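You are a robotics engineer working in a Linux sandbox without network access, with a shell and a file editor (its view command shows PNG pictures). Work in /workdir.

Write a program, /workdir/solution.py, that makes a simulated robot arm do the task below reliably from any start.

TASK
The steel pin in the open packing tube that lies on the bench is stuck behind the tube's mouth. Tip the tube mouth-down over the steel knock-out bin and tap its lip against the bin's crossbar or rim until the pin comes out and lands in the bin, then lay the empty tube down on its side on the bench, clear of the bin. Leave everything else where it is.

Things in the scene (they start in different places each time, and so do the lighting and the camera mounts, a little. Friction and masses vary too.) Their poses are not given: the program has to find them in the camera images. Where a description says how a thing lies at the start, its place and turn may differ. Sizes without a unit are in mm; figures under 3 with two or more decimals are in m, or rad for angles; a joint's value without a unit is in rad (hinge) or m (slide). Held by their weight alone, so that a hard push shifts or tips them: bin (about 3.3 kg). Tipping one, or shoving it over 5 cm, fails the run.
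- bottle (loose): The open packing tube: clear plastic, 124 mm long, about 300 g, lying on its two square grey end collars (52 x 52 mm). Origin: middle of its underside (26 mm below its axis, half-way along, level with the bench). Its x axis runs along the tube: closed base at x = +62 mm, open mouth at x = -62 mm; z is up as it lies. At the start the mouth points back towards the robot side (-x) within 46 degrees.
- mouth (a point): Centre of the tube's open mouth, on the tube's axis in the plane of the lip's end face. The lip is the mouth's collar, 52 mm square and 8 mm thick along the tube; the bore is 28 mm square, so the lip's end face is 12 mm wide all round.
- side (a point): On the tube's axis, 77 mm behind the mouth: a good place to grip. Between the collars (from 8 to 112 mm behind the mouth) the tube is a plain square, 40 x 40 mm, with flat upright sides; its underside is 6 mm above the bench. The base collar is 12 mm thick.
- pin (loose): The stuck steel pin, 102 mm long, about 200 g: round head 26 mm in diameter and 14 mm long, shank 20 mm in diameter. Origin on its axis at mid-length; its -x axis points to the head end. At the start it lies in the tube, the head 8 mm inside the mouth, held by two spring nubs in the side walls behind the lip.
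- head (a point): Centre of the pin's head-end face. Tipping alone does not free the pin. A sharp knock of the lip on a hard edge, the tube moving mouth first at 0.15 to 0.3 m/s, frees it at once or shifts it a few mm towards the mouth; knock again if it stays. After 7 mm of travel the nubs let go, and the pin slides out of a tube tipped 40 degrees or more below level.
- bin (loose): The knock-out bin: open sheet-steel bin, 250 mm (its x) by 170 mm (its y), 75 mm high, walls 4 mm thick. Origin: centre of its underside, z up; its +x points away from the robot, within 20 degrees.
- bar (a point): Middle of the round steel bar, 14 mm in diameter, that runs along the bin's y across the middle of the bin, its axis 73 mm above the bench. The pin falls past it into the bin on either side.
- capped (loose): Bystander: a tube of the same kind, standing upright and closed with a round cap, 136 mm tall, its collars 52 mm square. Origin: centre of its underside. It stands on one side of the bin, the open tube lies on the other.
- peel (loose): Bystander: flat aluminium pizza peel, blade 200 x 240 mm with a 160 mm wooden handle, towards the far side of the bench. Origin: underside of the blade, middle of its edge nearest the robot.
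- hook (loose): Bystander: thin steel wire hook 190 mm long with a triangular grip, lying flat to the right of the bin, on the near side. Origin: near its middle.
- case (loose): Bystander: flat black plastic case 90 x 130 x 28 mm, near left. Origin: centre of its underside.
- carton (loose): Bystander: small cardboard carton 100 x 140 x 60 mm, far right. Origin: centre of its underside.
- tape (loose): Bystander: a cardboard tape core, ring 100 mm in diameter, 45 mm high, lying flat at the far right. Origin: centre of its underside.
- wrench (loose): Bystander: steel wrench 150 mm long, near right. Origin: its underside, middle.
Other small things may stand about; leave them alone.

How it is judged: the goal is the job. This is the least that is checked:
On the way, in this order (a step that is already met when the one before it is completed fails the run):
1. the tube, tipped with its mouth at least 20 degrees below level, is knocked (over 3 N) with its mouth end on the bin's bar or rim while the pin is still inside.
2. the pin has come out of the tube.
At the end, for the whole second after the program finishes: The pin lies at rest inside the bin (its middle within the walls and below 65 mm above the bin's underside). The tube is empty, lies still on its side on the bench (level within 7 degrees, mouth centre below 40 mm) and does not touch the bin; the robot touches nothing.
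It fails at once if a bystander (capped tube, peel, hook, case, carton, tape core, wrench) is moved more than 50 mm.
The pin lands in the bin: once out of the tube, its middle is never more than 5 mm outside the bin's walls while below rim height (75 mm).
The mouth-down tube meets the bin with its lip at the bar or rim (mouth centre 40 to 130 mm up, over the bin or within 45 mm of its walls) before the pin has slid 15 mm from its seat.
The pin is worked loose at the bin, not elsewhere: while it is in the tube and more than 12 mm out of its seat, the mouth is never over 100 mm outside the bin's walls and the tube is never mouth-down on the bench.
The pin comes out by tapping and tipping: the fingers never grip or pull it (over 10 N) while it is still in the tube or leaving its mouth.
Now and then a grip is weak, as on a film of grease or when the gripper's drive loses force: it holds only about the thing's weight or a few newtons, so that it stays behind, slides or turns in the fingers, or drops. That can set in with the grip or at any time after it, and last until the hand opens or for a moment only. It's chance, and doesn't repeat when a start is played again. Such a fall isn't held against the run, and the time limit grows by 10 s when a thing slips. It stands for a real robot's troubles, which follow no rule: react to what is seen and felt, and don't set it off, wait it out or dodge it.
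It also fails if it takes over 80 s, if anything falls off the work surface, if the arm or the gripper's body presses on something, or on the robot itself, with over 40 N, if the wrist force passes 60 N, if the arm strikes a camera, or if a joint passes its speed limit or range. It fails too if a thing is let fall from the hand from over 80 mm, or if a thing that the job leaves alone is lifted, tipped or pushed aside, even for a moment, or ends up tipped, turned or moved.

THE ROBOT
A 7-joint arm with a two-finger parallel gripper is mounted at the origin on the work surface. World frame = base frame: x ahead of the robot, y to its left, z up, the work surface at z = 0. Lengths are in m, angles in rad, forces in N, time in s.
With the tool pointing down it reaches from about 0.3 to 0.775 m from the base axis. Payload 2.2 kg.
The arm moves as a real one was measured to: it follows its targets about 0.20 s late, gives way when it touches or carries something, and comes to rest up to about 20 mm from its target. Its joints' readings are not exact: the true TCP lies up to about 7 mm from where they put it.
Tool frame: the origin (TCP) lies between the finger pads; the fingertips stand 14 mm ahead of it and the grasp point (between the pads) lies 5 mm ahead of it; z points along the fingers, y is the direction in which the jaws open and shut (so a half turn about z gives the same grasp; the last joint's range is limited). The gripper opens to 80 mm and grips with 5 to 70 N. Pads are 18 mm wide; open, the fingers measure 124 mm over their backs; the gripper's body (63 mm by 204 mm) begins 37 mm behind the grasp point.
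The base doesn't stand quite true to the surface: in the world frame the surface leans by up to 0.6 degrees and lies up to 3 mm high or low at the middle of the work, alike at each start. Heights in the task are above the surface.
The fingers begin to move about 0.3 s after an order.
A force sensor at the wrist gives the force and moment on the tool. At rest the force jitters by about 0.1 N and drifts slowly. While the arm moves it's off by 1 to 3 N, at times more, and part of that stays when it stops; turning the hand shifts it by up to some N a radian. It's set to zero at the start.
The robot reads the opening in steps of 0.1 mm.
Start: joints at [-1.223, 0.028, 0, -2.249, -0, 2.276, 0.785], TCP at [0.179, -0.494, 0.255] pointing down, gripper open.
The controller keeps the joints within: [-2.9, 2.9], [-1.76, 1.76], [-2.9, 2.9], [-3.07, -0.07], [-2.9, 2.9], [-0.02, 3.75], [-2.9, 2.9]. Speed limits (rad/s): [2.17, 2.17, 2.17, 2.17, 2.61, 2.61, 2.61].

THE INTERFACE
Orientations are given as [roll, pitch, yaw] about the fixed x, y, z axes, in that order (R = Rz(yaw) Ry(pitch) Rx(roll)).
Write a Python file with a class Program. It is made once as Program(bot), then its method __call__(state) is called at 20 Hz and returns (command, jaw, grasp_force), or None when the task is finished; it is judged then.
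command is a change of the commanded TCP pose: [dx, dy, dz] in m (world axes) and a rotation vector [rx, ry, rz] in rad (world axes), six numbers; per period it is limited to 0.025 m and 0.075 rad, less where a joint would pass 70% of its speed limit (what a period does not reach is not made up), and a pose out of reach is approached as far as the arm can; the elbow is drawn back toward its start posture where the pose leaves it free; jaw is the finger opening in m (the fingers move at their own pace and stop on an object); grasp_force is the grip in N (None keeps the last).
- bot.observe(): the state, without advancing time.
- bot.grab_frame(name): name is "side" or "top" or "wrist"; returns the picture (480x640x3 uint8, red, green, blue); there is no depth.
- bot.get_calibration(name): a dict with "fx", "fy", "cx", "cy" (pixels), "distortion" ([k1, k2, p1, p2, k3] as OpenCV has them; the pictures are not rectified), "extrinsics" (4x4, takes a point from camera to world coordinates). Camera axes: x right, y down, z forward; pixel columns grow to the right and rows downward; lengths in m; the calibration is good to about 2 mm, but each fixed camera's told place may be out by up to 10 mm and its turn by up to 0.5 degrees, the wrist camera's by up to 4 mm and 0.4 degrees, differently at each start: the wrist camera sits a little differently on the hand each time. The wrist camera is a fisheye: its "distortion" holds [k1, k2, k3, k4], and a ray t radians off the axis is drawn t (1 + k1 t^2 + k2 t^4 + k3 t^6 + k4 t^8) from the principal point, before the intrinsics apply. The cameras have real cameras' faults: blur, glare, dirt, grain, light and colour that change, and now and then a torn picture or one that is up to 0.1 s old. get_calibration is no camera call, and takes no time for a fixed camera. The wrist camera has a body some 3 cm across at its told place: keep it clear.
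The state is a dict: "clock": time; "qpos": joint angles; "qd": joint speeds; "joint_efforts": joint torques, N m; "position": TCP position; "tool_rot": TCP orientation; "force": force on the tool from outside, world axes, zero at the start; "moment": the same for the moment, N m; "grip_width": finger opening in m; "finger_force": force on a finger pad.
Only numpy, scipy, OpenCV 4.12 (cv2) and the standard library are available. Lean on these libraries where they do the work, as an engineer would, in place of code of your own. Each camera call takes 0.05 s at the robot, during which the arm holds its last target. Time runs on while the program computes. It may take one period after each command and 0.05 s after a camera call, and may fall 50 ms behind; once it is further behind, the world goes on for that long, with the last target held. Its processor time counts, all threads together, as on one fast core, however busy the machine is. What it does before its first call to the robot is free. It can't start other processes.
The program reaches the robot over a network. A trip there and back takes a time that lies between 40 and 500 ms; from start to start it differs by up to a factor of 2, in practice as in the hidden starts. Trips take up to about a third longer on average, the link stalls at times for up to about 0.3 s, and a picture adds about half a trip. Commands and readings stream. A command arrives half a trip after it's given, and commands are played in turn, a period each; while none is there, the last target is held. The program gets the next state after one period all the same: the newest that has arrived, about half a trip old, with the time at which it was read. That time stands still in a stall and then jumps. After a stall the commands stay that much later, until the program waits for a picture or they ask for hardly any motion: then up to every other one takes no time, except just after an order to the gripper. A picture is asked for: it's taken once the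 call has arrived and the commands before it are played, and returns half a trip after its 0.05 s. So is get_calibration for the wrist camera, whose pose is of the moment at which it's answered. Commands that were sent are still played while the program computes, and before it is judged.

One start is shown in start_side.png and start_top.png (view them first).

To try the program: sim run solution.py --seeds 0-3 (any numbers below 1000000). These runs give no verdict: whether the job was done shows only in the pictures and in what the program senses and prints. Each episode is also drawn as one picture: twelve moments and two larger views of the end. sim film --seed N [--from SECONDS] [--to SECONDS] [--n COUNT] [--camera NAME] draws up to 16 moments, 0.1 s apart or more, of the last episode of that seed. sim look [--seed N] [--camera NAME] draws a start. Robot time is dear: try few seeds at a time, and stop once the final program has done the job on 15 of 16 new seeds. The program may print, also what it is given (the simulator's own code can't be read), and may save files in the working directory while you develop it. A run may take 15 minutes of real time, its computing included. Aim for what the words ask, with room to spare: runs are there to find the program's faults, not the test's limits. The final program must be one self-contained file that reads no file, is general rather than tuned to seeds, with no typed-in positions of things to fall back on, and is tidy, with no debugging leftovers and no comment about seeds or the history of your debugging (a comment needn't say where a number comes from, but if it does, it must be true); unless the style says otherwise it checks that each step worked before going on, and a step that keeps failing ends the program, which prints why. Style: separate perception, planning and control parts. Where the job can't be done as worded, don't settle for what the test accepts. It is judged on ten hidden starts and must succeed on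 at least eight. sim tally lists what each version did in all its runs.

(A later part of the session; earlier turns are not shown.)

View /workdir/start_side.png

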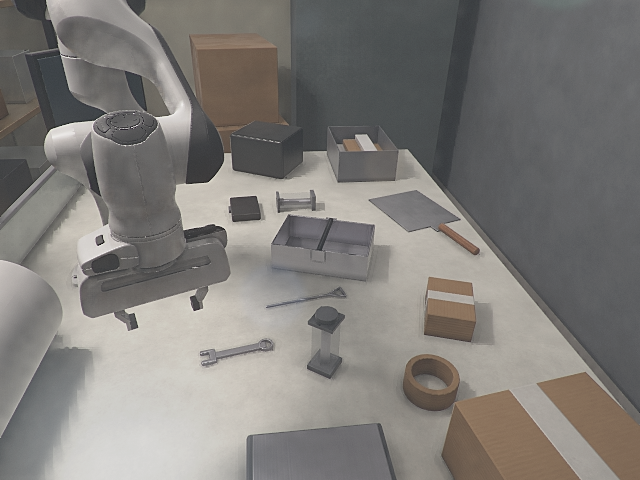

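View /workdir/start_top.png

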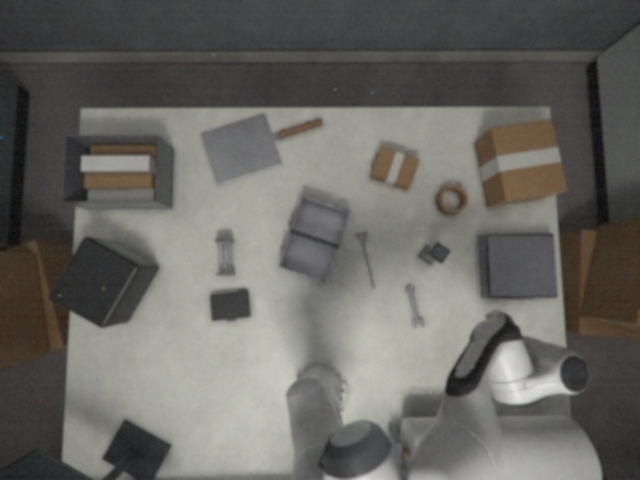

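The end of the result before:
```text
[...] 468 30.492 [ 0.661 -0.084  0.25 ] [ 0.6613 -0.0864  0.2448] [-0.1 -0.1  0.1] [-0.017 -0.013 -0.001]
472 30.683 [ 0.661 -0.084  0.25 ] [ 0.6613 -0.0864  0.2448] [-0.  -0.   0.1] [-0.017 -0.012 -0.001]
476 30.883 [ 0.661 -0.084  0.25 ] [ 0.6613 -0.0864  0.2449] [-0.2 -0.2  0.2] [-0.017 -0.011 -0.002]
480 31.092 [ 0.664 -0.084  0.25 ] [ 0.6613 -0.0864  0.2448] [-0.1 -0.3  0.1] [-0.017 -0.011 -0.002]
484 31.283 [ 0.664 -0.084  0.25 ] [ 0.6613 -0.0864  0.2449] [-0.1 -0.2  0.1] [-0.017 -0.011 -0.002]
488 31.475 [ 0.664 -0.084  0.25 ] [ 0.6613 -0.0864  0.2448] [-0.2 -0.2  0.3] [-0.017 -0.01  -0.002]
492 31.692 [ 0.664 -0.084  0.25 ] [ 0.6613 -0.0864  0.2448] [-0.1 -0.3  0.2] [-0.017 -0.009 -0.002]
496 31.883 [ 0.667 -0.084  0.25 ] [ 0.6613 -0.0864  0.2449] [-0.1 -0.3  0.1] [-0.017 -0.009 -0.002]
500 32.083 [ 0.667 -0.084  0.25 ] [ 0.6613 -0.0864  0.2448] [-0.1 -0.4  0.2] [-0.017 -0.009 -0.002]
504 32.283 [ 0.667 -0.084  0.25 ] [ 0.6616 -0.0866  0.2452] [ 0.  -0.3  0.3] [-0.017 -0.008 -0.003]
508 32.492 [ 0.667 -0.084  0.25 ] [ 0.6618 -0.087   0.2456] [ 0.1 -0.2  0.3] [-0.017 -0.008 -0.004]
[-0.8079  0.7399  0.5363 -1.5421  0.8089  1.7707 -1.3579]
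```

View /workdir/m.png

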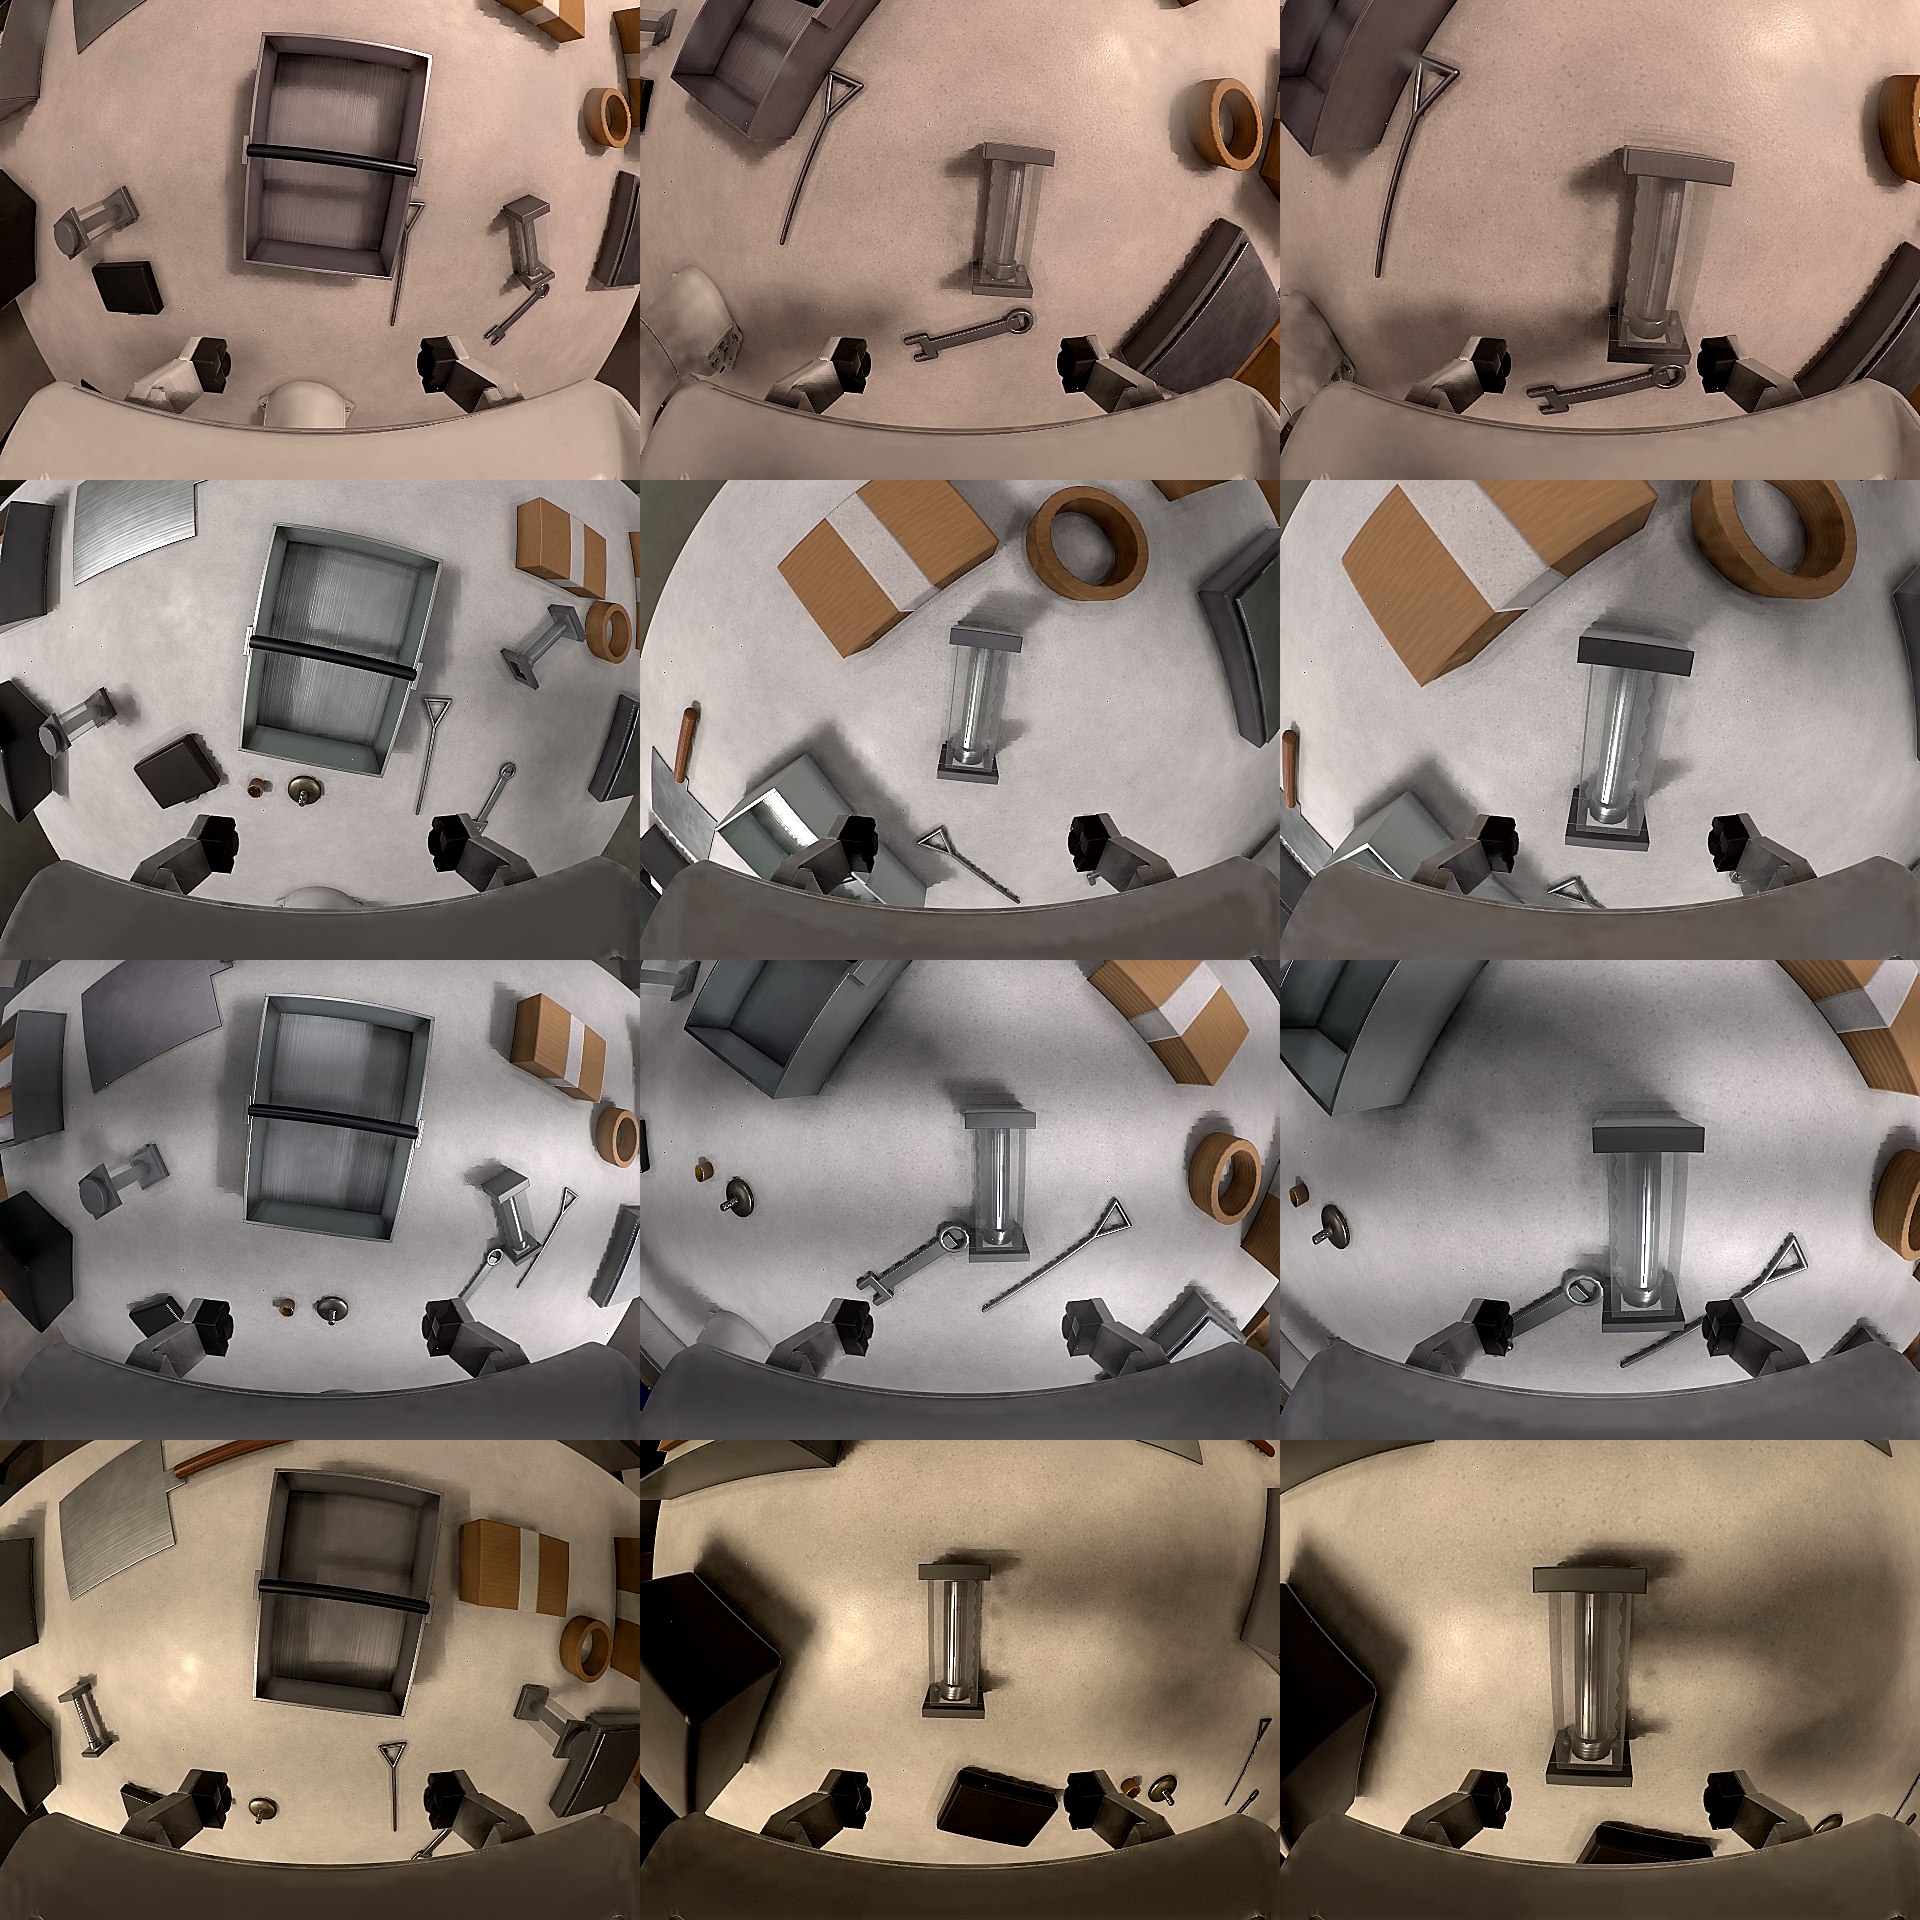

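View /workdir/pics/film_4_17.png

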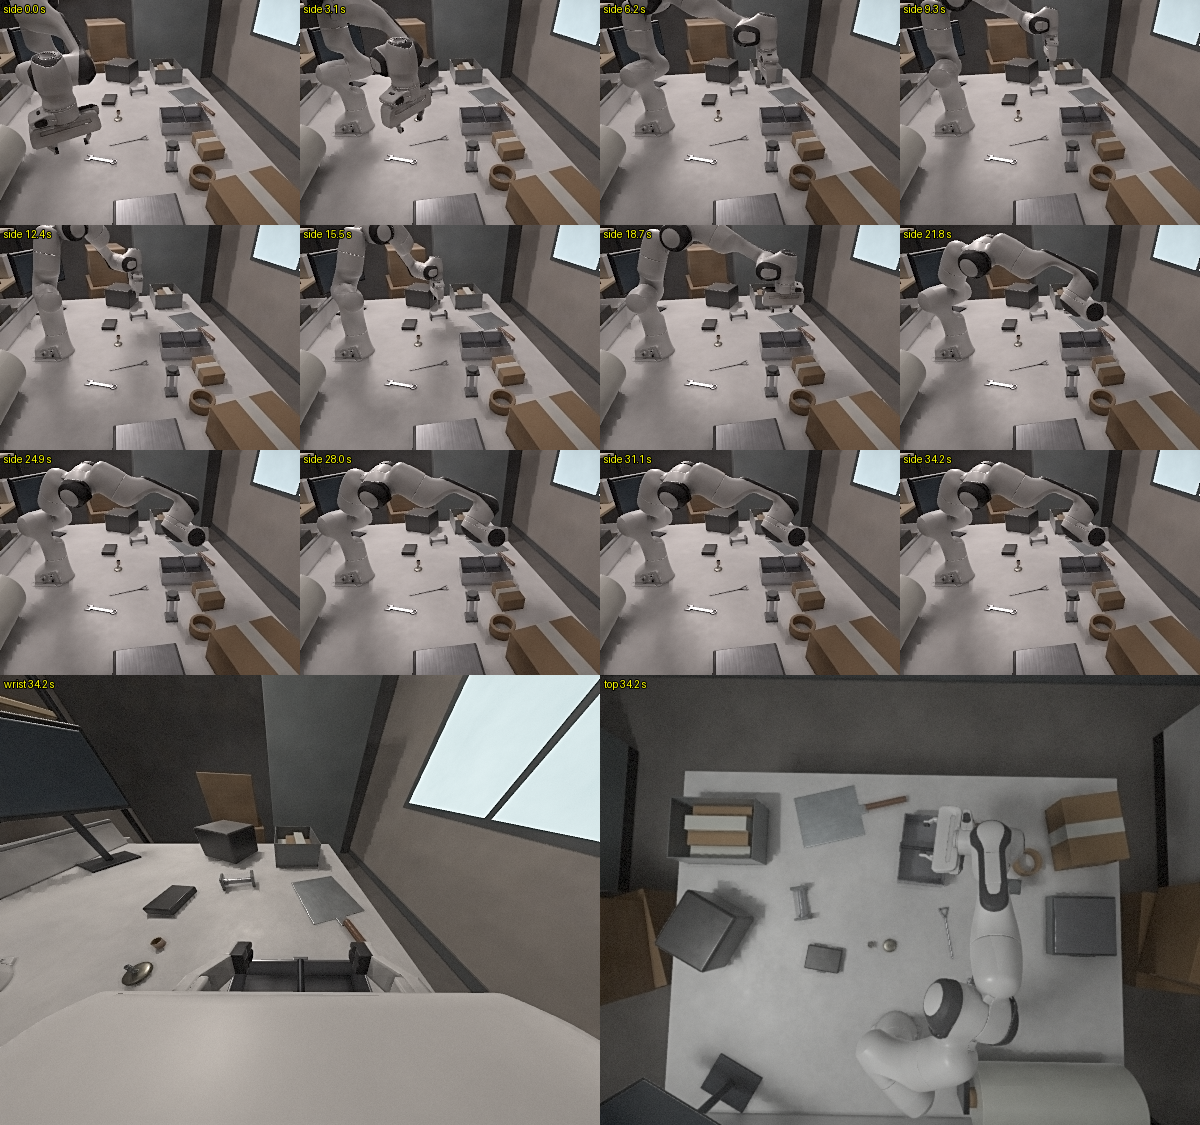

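```bash
cd /workdir; cat > per.py <<'E'
import itertools
import cv2
import numpy as np
from scipy import ndimage, optimize
from scipy.spatial.transform import Rotation

X, Y, Z = np.eye(3)
class Pose:
    def __init__(self, p, R):
        self.p, self.R = np.array(p, float), np.array(R, float)
    def __matmul__(self, o): return Pose(self.apply(o.p), self.R @ o.R)
    def apply(self, pts): return np.asarray(pts) @ self.R.T + self.p
    def inv(self): return Pose(-self.p @ self.R, self.R.T)
def turn(v): return Rotation.from_rotvec(v).as_matrix()

def box(centre, half):
    edges = []
    for a in range(3):
        b, c = (a + 1) % 3, (a + 2) % 3
        for sb, sc in itertools.product((-1, 1), repeat=2):
            n1, n2 = sb * np.eye(3)[b], sc * np.eye(3)[c]
            mid = centre + n1 * half[b] + n2 * half[c]
            edges.append((mid - np.eye(3)[a] * half[a], mid + np.eye(3)[a] * half[a], n1, n2))
    return edges
def facing(edges, eye):
    return [(a, b) for a, b, n1, n2 in edges if max(n1 @ (eye - a), n2 @ (eye - a)) > 0]
def rod(a, b, r, eye):
    side = np.cross(b - a, eye - a); side *= r / np.linalg.norm(side)
    return [(a + side, b + side), (a - side, b - side)]
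def sample(segs, step, w=1.):
    P, T = [], []
    for a, b in segs:
        L = np.linalg.norm(b - a); n = max(1, round(L / step))
        P.append(a + np.outer((np.arange(n) + .5) / n, b - a)); T.append(np.tile((b - a) / L, (n, 1)))
    return np.vstack(P), np.vstack(T)
COLLARS = box(-.058 * X, (.004, .026, .026)) + box(.056 * X, (.006, .026, .026))
BODY = box(-.002 * X, (.052, .02, .02))[:4]
def hidden(P, eye, centre, half):
    d = eye - P
    t1, t2 = (centre - half - P) / d, (centre + half - P) / d
    return np.maximum(np.minimum(t1, t2).max(1), 0) < np.maximum(t1, t2).min(1)
def tube_edges(eye):
    P1, T1 = sample(facing(COLLARS, eye), .006)
    P2, T2 = sample(facing(BODY, eye), .016)
    P, T = np.vstack([P1, P2]), np.vstack([T1, T2])
    ok = ~(hidden(P, eye, -.058 * X, np.array((.0035, .0255, .0255))) | hidden(P, eye, .056 * X, np.array((.0055, .0255, .0255))))
    return P[ok], T[ok]
def bin_edges(eye):
    segs = rod(np.array([0, -.08, .073]), np.array([0, .08, .073]), .007, eye) * 2
    for w in (0, .004):
        c = [np.array([sx * (.125 - w), sy * (.085 - w), .075]) for sx, sy in ((1, 1), (1, -1), (-1, -1), (-1, 1))]
        segs += zip(c, c[1:] + c[:1])
    return sample(segs, .012)

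def edge_field(grey, soft):
    gx, gy = cv2.Sobel(grey, -1, 1, 0, scale=1/8), cv2.Sobel(grey, -1, 0, 1, scale=1/8)
    n = gx * gx + gy * gy + soft ** 2
    return np.dstack([(gx * gx - gy * gy) / n, 2 * gx * gy / n])

class View:
    def __init__(self, rgb, cal, pose, fisheye, jaw=.08):
        self.rgb, self.cal, self.pose, self.fisheye = rgb, cal, pose, fisheye
        self.K = np.array([[cal['fx'], 0, cal['cx']], [0, cal['fy'], cal['cy']], [0, 0, 1]])
        g = cv2.GaussianBlur(rgb.astype(np.float32).mean(2), (0, 0), 1.0)
        self.grey = np.log(g + .1 * np.percentile(g[::4, ::4], 80) + 1).astype(np.float32)
        gx, gy = cv2.Sobel(self.grey, -1, 1, 0, scale=1/8), cv2.Sobel(self.grey, -1, 0, 1, scale=1/8)
        k = 32767 / 2
        ridge = cv2.Canny((gx * k).astype(np.int16), (gy * k).astype(np.int16), .008 * k, .014 * k, L2gradient=True) > 0
        f = edge_field(self.grey, .012) * ridge[..., None]
        blur = lambda s: cv2.GaussianBlur(f, (0, 0), s) * np.float32(2.5 * s)
        self.fine = blur(1.)
        self.coarse = .5 * (blur(1.5) + .7*blur(4.))
    def project(self, pts):
        c = (pts.reshape(-1, 3) - self.pose.p) @ self.pose.R
        z = np.maximum(c[:, 2:], 1e-3)
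        if self.fisheye:
            uv = cv2.fisheye.distortPoints((c[:, :2] / z)[None], self.K, np.asarray(self.cal['distortion'], float))[0]
        else:
            uv = c[:, :2] / z * self.K.diagonal()[:2] + self.K[:2, 2]
        return uv.reshape(pts.shape[:-1] + (2,)).astype(np.float32)
    def plane(self, img, xs, ys, z):
        gx, gy = np.meshgrid(xs, ys)
        return cv2.remap(img, self.project(np.dstack([gx, gy, np.full_like(gx, z)])), None, cv2.INTER_LINEAR, borderMode=cv2.BORDER_REPLICATE)

def support(view, field, P, T, R, p):
    """R (n,3,3), p (n,3)"""
    W = P @ R.transpose(0, 2, 1) + p[:, None]
    uv = view.project(W)
    d = view.project(W + .002 * T @ R.transpose(0, 2, 1)) - uv
    f = cv2.remap(field, uv, None, cv2.INTER_LINEAR)
    dx, dy = d[..., 0], d[..., 1]
    return np.clip(-(f[..., 0] * (dx * dx - dy * dy) + f[..., 1] * 2 * dx * dy) / (dx * dx + dy * dy + 1e-3), -.2, 1).mean(1)

def fit(view, model, guess, span, gens=25):
    """span: 6 half-ranges (object-frame translation, rotation)"""
    span = np.array(span, float); free = span > 0
    def poses(x):
        d = np.zeros((x.shape[1], 6)); d[:, free] = x.T
        return guess.R @ turn(d[:, 3:]), guess.apply(d[:, :3])
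    for field, sp, n in ((view.coarse, span[free], gens), (view.fine, np.minimum(span, [.005] * 3 + [.06] * 3)[free], 12)):
        P, T = model(guess.inv().apply(view.pose.p))
        r = optimize.differential_evolution(lambda x: -support(view, field, P, T, *poses(x)), list(zip(-sp, sp)), popsize=12, maxiter=n, tol=0, polish=False, vectorized=True, updating='deferred', rng=0, x0=0 * sp, strategy='randtobest1bin')
        R, p = poses(r.x[:, None]); guess = Pose(p[0], R[0])
    return guess, -r.fun

def propose(view, xs, ys, z, yaws, n=8):
    step = xs[1] - xs[0]
    f = edge_field(view.plane(view.grey, xs, ys, z), .03)
    f = f - cv2.GaussianBlur(f, (0, 0), 5) * .5
    h = int(.07 / step) + 1
    best = np.full(f.shape[:2], -9, np.float32); arg = np.zeros(f.shape[:2])
    top = [(a, b) for a, b, n1, n2 in COLLARS if n1[2] + n2[2] > 0]
    P, T = sample(top, .001)
    for yaw in yaws:
        R = turn(yaw * Z); q = (P @ R.T)[:, :2] / step + h; t = T @ R.T
        K = np.zeros((2, 2 * h + 1, 2 * h + 1), np.float32)
        i = q.round().astype(int)
        np.add.at(K[0], (i[:, 1], i[:, 0]), t[:, 1] ** 2 - t[:, 0] ** 2); np.add.at(K[1], (i[:, 1], i[:, 0]), -2 * t[:, 0] * t[:, 1])
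        sc = sum(cv2.filter2D(f[..., k], -1, K[k]) for k in (0, 1)) / len(P)
        arg[sc > best] = yaw; best = np.maximum(best, sc)
    gx, gy = np.meshgrid(xs, ys)
    pk = best == ndimage.maximum_filter(best, 11)
    o = np.argsort(-best[pk])[:n]
    return np.c_[gx[pk], gy[pk], arg[pk], best[pk]][o]
E
cat > t1.py <<'E'
from per import *
import pickle,glob,time,det0
np.set_printoptions(precision=3,suppress=True,linewidth=170)
def mk(pic):
    n,im,c,st,*_=pic;E=c['extrinsics'];return View(im,c,Pose(E[:3,3],E[:3,:3]),n=='wrist')
def draw(v,items):
    im=v.rgb.astype(np.float32); im=np.clip(im*200/np.percentile(im,95),0,255).astype(np.uint8)[...,::-1].copy()
    for m,p in items:
        for u in v.project(p.apply(m(p.inv().apply(v.pose.p))[0])): cv2.circle(im,tuple(u.round().astype(int).tolist()),1,(0,0,255),-1)
    return im
yaw=lambda p:np.arctan2(p.R[1,0],p.R[0,0])
if __name__=='__main__':
  rows=[]
  for f in sorted(glob.glob('data/p1_*')):
    log,pics=pickle.load(open(f,'rb'))
    b=det0.detect(pics[0][1],pics[0][2]['extrinsics'])[0][0]
    t0=time.process_time();v=mk(pics[4]);t1=time.process_time()
    B,s=fit(v,bin_edges,Pose([b[0],b[1],0],turn(b[2]*Z)),[.03,.03,.008,0,0,.12]);t2=time.process_time()
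    print(f,b,B.p,yaw(B),s,t1-t0,t2-t1)
    c=propose(v,np.arange(.28,.8,.002),np.arange(-.52,.52,.002),.052,np.radians(np.arange(-50,51,6.25)),30);t3=time.process_time()
    c=[k for k in c if (abs(B.inv().apply([k[0],k[1],0])[:2])>[.14,.1]).any()][:8]
    res=[fit(v,tube_edges,Pose([k[0],k[1],.026],turn(k[2]*Z)),[.015,.015,0,0,0,.2],12) for k in c];t4=time.process_time()
    for k,(p,s) in zip(c,res):print('  ',k,p.p,round(yaw(p),2),round(s,2))
    print(t3-t2,t4-t3)
    Tb=max(res,key=lambda r:r[1])[0];r=[draw(v,[(bin_edges,B),(tube_edges,Tb)])]
    for i in(6,7):
        v=mk(pics[i]);Tb,s=fit(v,tube_edges,Tb,[.02,.02,.01,0,0,.2]);print(Tb.p,yaw(Tb),s);r.append(draw(v,[(tube_edges,Tb)]))
    rows.append(np.hstack(r))
  cv2.imwrite('m.png',np.vstack(rows))
E
OMP_NUM_THREADS=1 OPENBLAS_NUM_THREADS=1 python3 t1.py
```

View /workdir/m.png

```text
data/p1_446_-28.pkl [ 0.446 -0.028 -0.14   0.499] [ 0.465 -0.035  0.006] -0.11355406574539136 0.7184247374534607 0.020363629999999966 0.04786537000000002
   [ 0.36  -0.34   0.436  0.471] [ 0.36  -0.338  0.026] 0.41 0.6
   [ 0.298 -0.08   0.109  0.368] [ 0.301 -0.085  0.026] 0.33 0.09
   [ 0.312 -0.032 -0.109  0.361] [ 0.312 -0.021  0.026] -0.13 0.16
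   [0.284 0.262 0.218 0.35 ] [0.262 0.271 0.026] 0.15 0.19
   [0.282 0.276 0.    0.344] [0.267 0.289 0.026] 0.11 0.2
   [0.282 0.238 0.    0.343] [0.27  0.255 0.026] 0.13 0.17
   [0.296 0.348 0.436 0.329] [0.3   0.337 0.026] 0.32 0.24
   [ 0.306  0.016 -0.109  0.32 ] [0.318 0.031 0.026] -0.13 0.13
0.1689041699999999 0.14896279
[ 0.362 -0.336  0.035] 0.44023015431753454 0.5683409571647644
[ 0.363 -0.334  0.033] 0.44076136147544737 0.5970181226730347
data/p1_530_-4.pkl [ 0.53  -0.004 -0.14   0.642] [ 0.53  -0.015  0.006] -0.18687016088846434 0.7116995453834534 0.01819967 0.04321447999999983
   [ 0.57  -0.32  -0.764  0.329] [ 0.565 -0.316  0.026] -0.8 0.49
   [ 0.714 -0.322  0.109  0.319] [ 0.727 -0.313  0.026] 0.02 0.34
   [0.35  0.194 0.436 0.317] [0.347 0.196 0.026] 0.59 0.29
   [0.452 0.242 0.436 0.314] [0.445 0.256 0.026] 0.46 0.32
   [0.436 0.292 0.545 0.314] [0.435 0.276 0.026] 0.54 0.27
   [0.382 0.342 0.327 0.313] [0.376 0.361 0.026] 0.38 0.24
   [0.46  0.226 0.436 0.303] [0.452 0.244 0.026] 0.46 0.29
   [0.358 0.178 0.436 0.302] [0.348 0.195 0.026] 0.59 0.29
0.17499162000000013 0.15319525999999994
[ 0.563 -0.308  0.032] -0.8173751030173037 0.7153973579406738
[ 0.562 -0.305  0.033] -0.8129448699603542 0.6731507778167725
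data/p1_598_36.pkl [ 0.598  0.036 -0.14   0.664] [0.613 0.028 0.006] -0.12877020311967932 0.716697633266449 0.01664219999999994 0.04529840000000007
   [ 0.488 -0.238  0.545  0.535] [ 0.487 -0.239  0.026] 0.53 0.6
   [ 0.394 -0.198 -0.654  0.407] [ 0.382 -0.214  0.026] -0.68 0.22
   [ 0.628 -0.202 -0.218  0.39 ] [ 0.627 -0.222  0.026] -0.15 0.18
   [ 0.742 -0.366  0.     0.372] [ 0.746 -0.352  0.026] -0.06 0.28
   [ 0.796 -0.056 -0.109  0.335] [ 0.791 -0.047  0.026] -0.11 0.12
   [ 0.586 -0.182  0.545  0.334] [ 0.587 -0.181  0.026] 0.53 0.28
   [ 0.786  0.044 -0.109  0.32 ] [0.78  0.037 0.026] -0.12 0.11
   [ 0.798 -0.038 -0.109  0.32 ] [ 0.791 -0.046  0.026] -0.1 0.12
0.1739984189999999 0.1554168800000002
[ 0.491 -0.236  0.021] 0.5353645037289954 0.49438539147377014
[ 0.492 -0.231  0.034] 0.5520065240243589 0.6103968024253845
data/p1_658_-84.pkl [ 0.658 -0.084 -0.07   0.759] [ 0.678 -0.102  0.007] -0.12144659145308183 0.7092504501342773 0.018245569999999933 0.04622596000000012
   [0.492 0.342 0.218 0.516] [0.492 0.337 0.026] 0.16 0.42
   [0.504 0.32  0.545 0.431] [0.5   0.337 0.026] 0.3 0.36
   [ 0.532 -0.516  0.     0.375] [ 0.519 -0.504  0.026] -0.21 0.22
   [ 0.628 -0.384  0.     0.375] [ 0.628 -0.399  0.026] 0.08 0.19
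   [0.518 0.282 0.327 0.369] [0.511 0.3   0.026] 0.35 0.27
   [ 0.728 -0.274  0.     0.345] [ 0.729 -0.285  0.026] 0.01 0.32
   [0.612 0.358 0.327 0.342] [0.607 0.37  0.026] 0.32 0.28
   [ 0.728 -0.296  0.     0.339] [ 0.737 -0.307  0.026] 0.05 0.32
0.17739385000000008 0.16125803999999988
[0.489 0.358 0.034] 0.12611446919596478 0.3723095655441284
[0.474 0.362 0.027] 0.15907380926185813 0.6859865784645081
```

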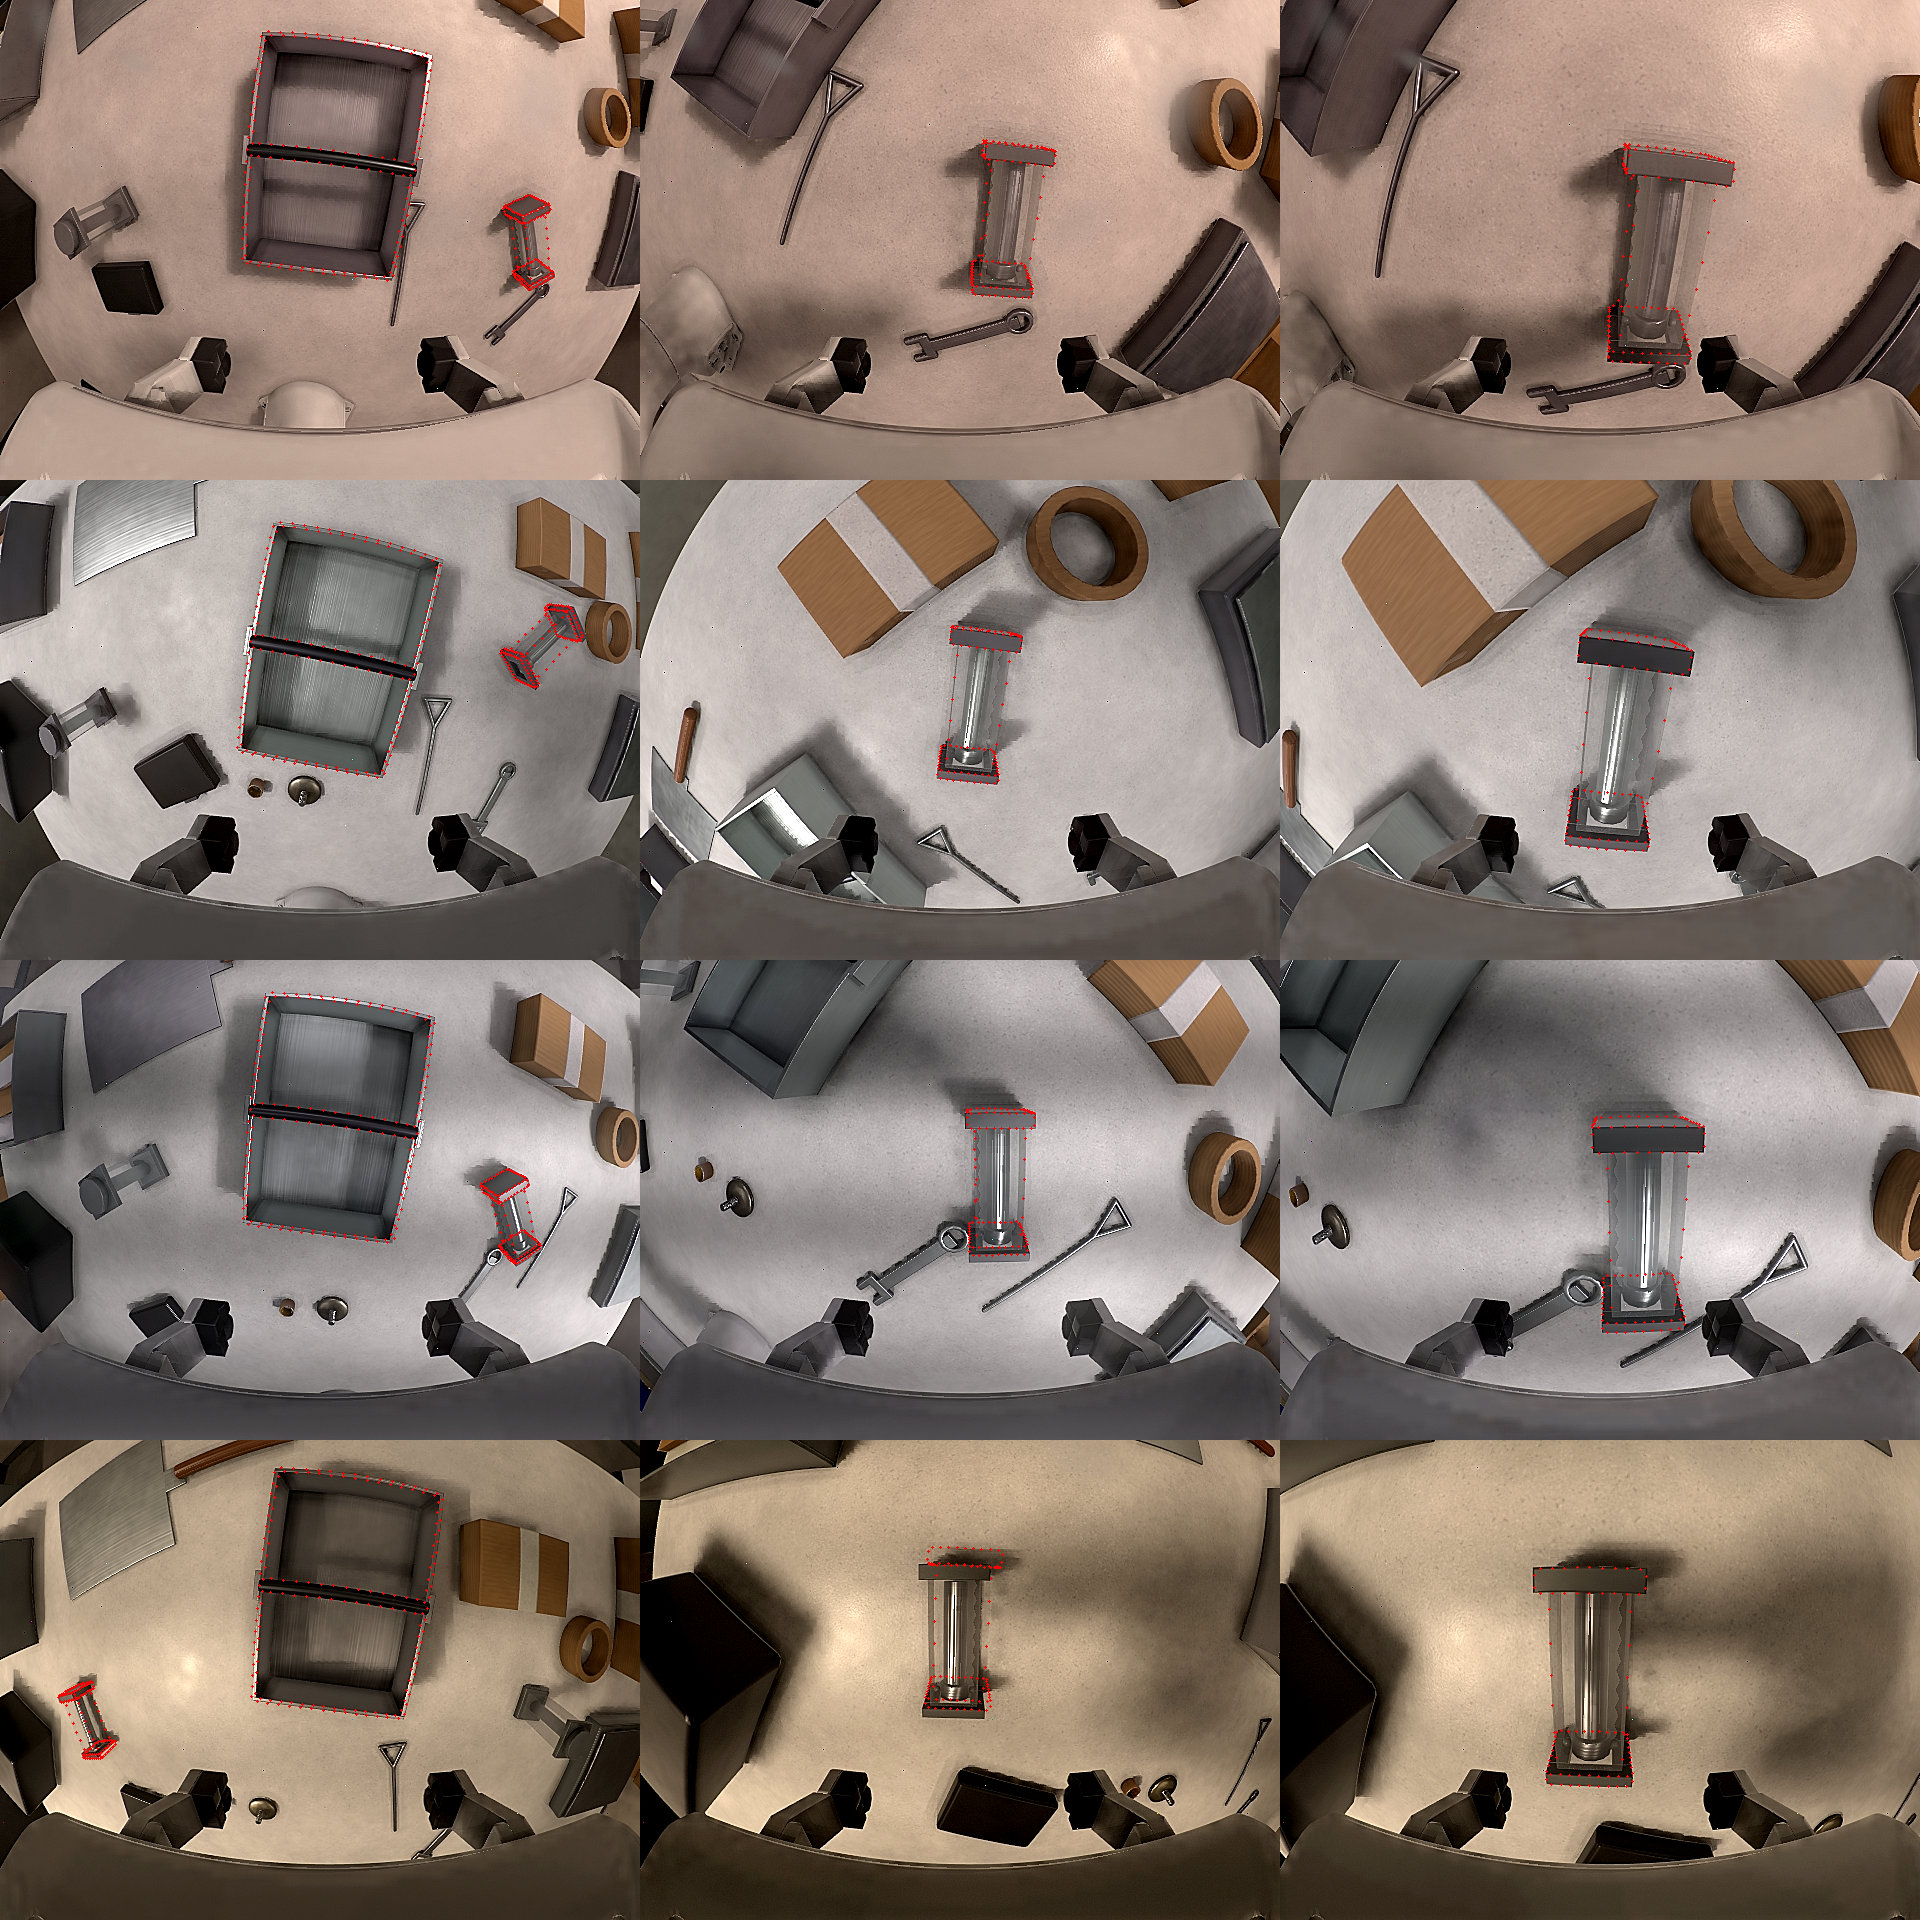

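```bash
cd /workdir; python3 - <<'E'
s=open('per.py').read()
s=s.replace("return np.clip(-(f[..., 0] * (dx * dx - dy * dy) + f[..., 1] * 2 * dx * dy) / (dx * dx + dy * dy + 1e-3), -.2, 1).mean(1)",
"w = dx * dx + dy * dy + 1e-3\n    return np.average(np.clip(-(f[..., 0] * (dx * dx - dy * dy) + f[..., 1] * 2 * dx * dy) / w, -.2, 1), 1, np.sqrt(w))")
s=s.replace("popsize=12","popsize=pop").replace("gens=25","gens=25, pop=25")
open('per.py','w').write(s)
E
OMP_NUM_THREADS=1 OPENBLAS_NUM_THREADS=1 python3 t1.py | grep -v '^   '
(cat per.py; sed '/^if __name__/,$d' det0.py | sed 's/\bX\b/GX/g;s/\bY\b/GY/g'; cat <<'E'
import pickle
Rot=Rotation
def tool(a): return Rot.from_euler('ZYX',[a[0],-a[1],np.pi+a[2]])
yaw=lambda p:np.arctan2(p.R[1,0],p.R[0,0])
class Program:
    def __init__(s,bot):
        s.bot=bot;s.g=s.run();s.log=[];s.pics=[];s.jaw=.08;s.f=70;s.mark=''
    def __call__(s,st):
        s.st=st
        c=next(s.g,None)
        if c is None:
            pickle.dump((s.log,s.pics),open(f'/workdir/data/p2_{s.tag}.pkl','wb'));return None
        cmd=np.r_[c[:3]-s.t[:3],(tool(c[3:])*tool(s.t[3:]).inv()).as_rotvec()];s.t=c
        s.log.append((st,c,s.mark))
        return cmd,s.jaw,s.f
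    def move(s,t,v=.3,w=.9):
        t0=s.t;d=np.array(t)-t0
        n=int(max(np.linalg.norm(d[:3])/v,np.linalg.norm(d[3:])/w,.25)*1.5*20)
        u=np.linspace(0,1,n+1)[1:]
        for k in 3*u*u-2*u**3: yield t0+d*k
    def wait(s,n):
        for _ in range(n): yield s.t
    def settle(s):
        yield from s.wait(8);s.bot.get_calibration('wrist');s.st=s.bot.observe()
    def reach(s,t,n=2):
        yield from s.move(t);yield from s.settle()
        for i in range(n):
            e=t[:3]-s.st['position'];print(' err',e*1000)
            if np.linalg.norm(e)<.002:break
            yield from s.move(s.t+np.r_[e,0,0,0]);yield from s.settle()
        print(' end',(t[:3]-s.st['position'])*1000)
    def pic(s,n='wrist'):
        im=s.bot.grab_frame(n);st=s.st=s.bot.observe();c=s.bot.get_calibration(n);s.pics.append((n,im,c,st,s.mark));E=c['extrinsics']
        print(s.mark,st['clock'],st['force'],st['moment'],st['grip_width'],st['finger_force'])
        return View(im,c,Pose(E[:3,3],E[:3,:3]),n=='wrist')
    def run(s):
        np.set_printoptions(precision=3,suppress=True)
        r=s.st['tool_rot'];s.t=np.r_[s.st['position'],r[2],-r[1],0]
        v=s.pic('top');b=detect(v.rgb,v.cal['extrinsics'])[0][0];s.tag='%.0f_%.0f'%(b[0]*1000,b[1]*1000);print(s.tag)
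        yield from s.move([b[0]-.04,b[1],.3,0,0,0]);yield from s.wait(10);v=s.pic()
        B,sc=fit(v,bin_edges,Pose([b[0],b[1],0],turn(b[2]*Z)),[.035,.035,.012,0,0,.12]);print('bin',B.p,sc)
        c=propose(v,np.arange(.28,.8,.002),np.arange(-.52,.52,.002),.052+B.p[2],np.radians(np.arange(-50,51,6.25)),30)
        c=[k for k in c if (abs(B.inv().apply([k[0],k[1],0])[:2])>[.14,.1]).any()][:8]
        T,sc=max([fit(v,tube_edges,Pose([k[0],k[1],.026+B.p[2]],turn(k[2]*Z)),[.015,.015,0,0,0,.2],12,12) for k in c],key=lambda r:r[1]);print('tube',T.p,sc)
        yield from s.move([*T.p[:2],.2,yaw(T),0,0]);yield from s.move([*T.p[:2],.14,yaw(T),0,0]);yield from s.wait(10);v=s.pic()
        for sp in([.025,.025,.01,0,0,.2],[.01,.01,.008,0,0,.08]):
            T,sc=fit(v,tube_edges,T,sp);print('tube',T.p,sc)
        g=np.r_[T.apply([.008,0,.003]),yaw(T),0,0];s.jaw=.07
        yield from s.move(g+[0,0,.04,0,0,0]);yield from s.reach(g)
        s.mark='pre';s.pic();s.jaw=0;yield from s.wait(24);s.mark='grip';s.pic()
        up=g+[0,0,.11,0,0,0]
        yield from s.move(up);yield from s.wait(10);s.mark='lift';s.pic()
        az=np.clip(yaw(B)+np.pi/2,1.22,1.48);th=np.radians(68)
        lip=tool([az,th,0]).apply([-.07,0,.005+.008+.026])
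        k=np.r_[B.apply([0,0,.08+.045])-lip,az,th,0]
        yield from s.move(np.r_[k[:3],az,0,0]);yield from s.reach(k,1);s.mark='hover';s.pic();k=s.t
        for i,(vv,n) in enumerate(((.2,6),(.22,6),(.25,6))):
            s.mark='knock%d'%i
            for _ in range(n): yield s.t+[0,0,-vv/20,0,0,0]
            yield from s.wait(2)
            yield from s.move(k+[0,0,-.015,0,0,0]);yield from s.move(k+np.r_[B.R@[-.05,0,0],0,0,0]);yield from s.wait(12);s.mark='after%d'%i;s.pic();s.pic('side')
            yield from s.move(k);yield from s.wait(6)
        s.mark='back'
        yield from s.move(np.r_[k[:3],az,0,0]);yield from s.move(up);yield from s.wait(10);s.pic()
        s.mark='down';yield from s.move(g+[0,0,-.008,0,0,0],.1);yield from s.settle();s.jaw=.07;yield from s.wait(20)
        yield from s.move(up);yield from s.wait(10);s.mark='end';s.pic()
        yield from s.move([b[0]-.04,b[1],.25,0,0,0]);yield from s.wait(10);v=s.pic()
E
) > probe2.py; sim run probe2.py --seeds 16-17
```

```text
data/p1_446_-28.pkl [ 0.446 -0.028 -0.14   0.499] [ 0.465 -0.035  0.006] -0.11569732978733877 0.720211923122406 0.02017684999999997 0.09100256000000007
0.17475889 0.27325632
[ 0.362 -0.336  0.034] 0.4407913063097183 0.6436680555343628
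[ 0.363 -0.334  0.034] 0.44182506429055024 0.6593472957611084
data/p1_530_-4.pkl [ 0.53  -0.004 -0.14   0.642] [ 0.53  -0.015  0.006] -0.18634545985747755 0.70995032787323 0.02082004000000004 0.09637718999999989
0.17854395000000012 0.30279327
[ 0.562 -0.308  0.032] -0.8200452790136071 0.7285298109054565
[ 0.562 -0.305  0.032] -0.8126534993214378 0.7159473299980164
data/p1_598_36.pkl [ 0.598  0.036 -0.14   0.664] [0.613 0.028 0.006] -0.1308714235400098 0.7159357070922852 0.016414479999999898 0.09223924000000006
0.1777182100000001 0.29991425000000005
[ 0.491 -0.234  0.035] 0.5499359221535436 0.6270509362220764
[ 0.492 -0.231  0.035] 0.5525682780547075 0.6378757953643799
data/p1_658_-84.pkl [ 0.658 -0.084 -0.07   0.759] [ 0.678 -0.102  0.007] -0.11758127468919063 0.7076671719551086 0.018215050000000232 0.10686126000000007
0.18786283999999975 0.31998041899999974
[0.477 0.361 0.029] 0.15464742537909826 0.6309349536895752
[0.474 0.362 0.028] 0.15593175128974 0.6999783515930176
seed 16: ran (47.13 s, 0.86 s of it while the program computed)
  peaks (forces smoothed over 0.04 s; joint_speed as a share of its limit): {'wrist_N': 9.97, 'joint_speed': 0.42}
  printed:
     0.3083 [-0.025 -0.015 -0.059] [ 0.011 -0.002 -0.001] 0.080512 0.0
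    598_36
     4.6917 [ 0.225 -0.209 -0.077] [ 0.013  0.017 -0.001] 0.079968 0.0
    bin [0.613 0.028 0.005] 0.7193208336830139
    tube [ 0.488 -0.237  0.031] 0.6509354710578918
     8.2167 [ 0.599  0.549 -0.079] [ 0.035 -0.019  0.009] 0.079968 0.0
    tube [ 0.491 -0.234  0.023] 0.6004665493965149
    tube [ 0.491 -0.234  0.023] 0.606785237789154
     err [ 7.726 -0.152 -0.261]
     err [-0.914  1.346 -2.102]
     end [-0.231  0.33   0.056]
    pre 12.525 [0.355 0.798 0.068] [0.047 0.015 0.005] 0.07004 0.0
    grip 14.4417 [-0.452  0.905  0.647] [ 0.004  0.125 -0.012] 0.039712 69.63917129673064
    lift 16.225 [ 0.621  0.655 -5.012] [ 0.021 -0.057  0.011] 0.039712 69.57293146289885
     err [ 7.974  3.898 16.425]
     end [-2.397 -0.6    2.169]
    hover 22.0083 [-0.278  1.074 -4.669] [-2.267  0.33   0.045] 0.039712 69.57441452890635
    after0 24.4333 [-0.101  0.828 -4.236] [-2.286  0.293  0.025] 0.039712 69.57359329797328
    after0 25.125 [-0.014  0.815 -4.216] [-2.281  0.296  0.03 ] 0.039712 69.574144044891
    after1 27.95 [ 0.232  0.811 -4.456] [-2.289  0.282  0.027] 0.039712 69.57359028048813
    after1 28.65 [ 0.076  0.81  -4.48 ] [-2.283  0.286  0.035] 0.039712 69.57375956699252
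    after2 31.4583 [-0.055  0.891 -4.466] [-2.26   0.286  0.034] 0.039712 69.57326673902571
    after2 32.1167 [ 0.018  0.823 -4.184] [-2.271  0.283  0.03 ] 0.039712 69.57363283261657
    back 37.225 [ 0.1    0.686 -5.035] [ 0.014 -0.081 -0.002] 0.039712 69.5734873926267
    end 42.5667 [0.763 0.52  0.201] [0.011 0.014 0.018] 0.07004 0.0
    end 45.4417 [0.573 0.457 0.322] [ 0.013 -0.014  0.003] 0.07004 0.0
seed 17: ran (51.78 s, 0.79 s of it while the program computed)
  peaks (forces smoothed over 0.04 s; joint_speed as a share of its limit): {'wrist_N': 20.46, 'joint_speed': 0.49}
  printed:
     0.325 [ 0.025 -0.042  0.121] [ 0.003  0.001 -0.002] 0.080512 0.0
    658_-84
     4.5333 [-0.221 -0.321  0.398] [ 0.025  0.026 -0.008] 0.079968 0.0
    bin [ 0.678 -0.103  0.007] 0.7167688608169556
    tube [0.502 0.332 0.033] 0.38347575068473816
     8.9167 [-0.395 -0.124  0.137] [ 0.07  -0.018 -0.013] 0.079968 0.0
    tube [0.492 0.358 0.042] 0.4256921708583832
    tube [0.492 0.36  0.042] 0.41747137904167175
     err [5.845 9.347 0.64 ]
     err [-1.155 -1.524 -1.713]
     end [-1.009 -0.793  0.089]
    pre 13.3417 [-0.234 -0.535  0.051] [ 0.08   0.002 -0.007] 0.07004 0.0
    grip 15.4167 [-2.184 -1.476  4.334] [-0.194  0.456  0.008] 0.039576 69.86641645431519
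    lift 17.25 [-0.321 -0.074 -4.546] [ 0.105 -0.183 -0.005] 0.039576 69.8667499423027
     err [ 5.608  1.718 16.753]
     end [-2.747 -0.669 -0.616]
    hover 24.275 [-0.168 -0.298 -4.454] [-2.311  0.325 -0.001] 0.039576 69.86703515052795
    after0 26.725 [ 0.201 -0.192 -4.595] [-2.323  0.257  0.015] 0.039576 69.86561000347137
    after0 27.5 [ 0.365 -0.163 -4.464] [-2.312  0.249  0.018] 0.039576 69.86556351184845
    after1 30.35 [ 0.091 -0.059 -2.594] [-1.916  0.215  0.006] 0.039576 69.96591478586197
    after1 31.0917 [ 0.068 -0.217 -2.544] [-1.926  0.221  0.017] 0.039576 69.96666669845581
    after2 33.9417 [ 0.283 -0.212 -2.785] [-1.927  0.228  0.012] 0.039576 69.96604174375534
    after2 34.7333 [ 0.129 -0.218 -2.737] [-1.91   0.22   0.012] 0.039576 69.96539980173111
    back 40.925 [-0.217  0.283 -2.455] [ 0.057 -0.125 -0.009] 0.039576 69.966521859169
    end 46.2417 [0.028 0.134 0.552] [0.038 0.019 0.005] 0.07004 0.0
    end 50.05 [-0.473  0.123  0.499] [ 0.028  0.017 -0.015] 0.07004 0.0
seed 16 drawn, picture: /workdir/pics/film_8_16.png
seed 17 drawn, picture: /workdir/pics/film_8_17.png
2 run
```

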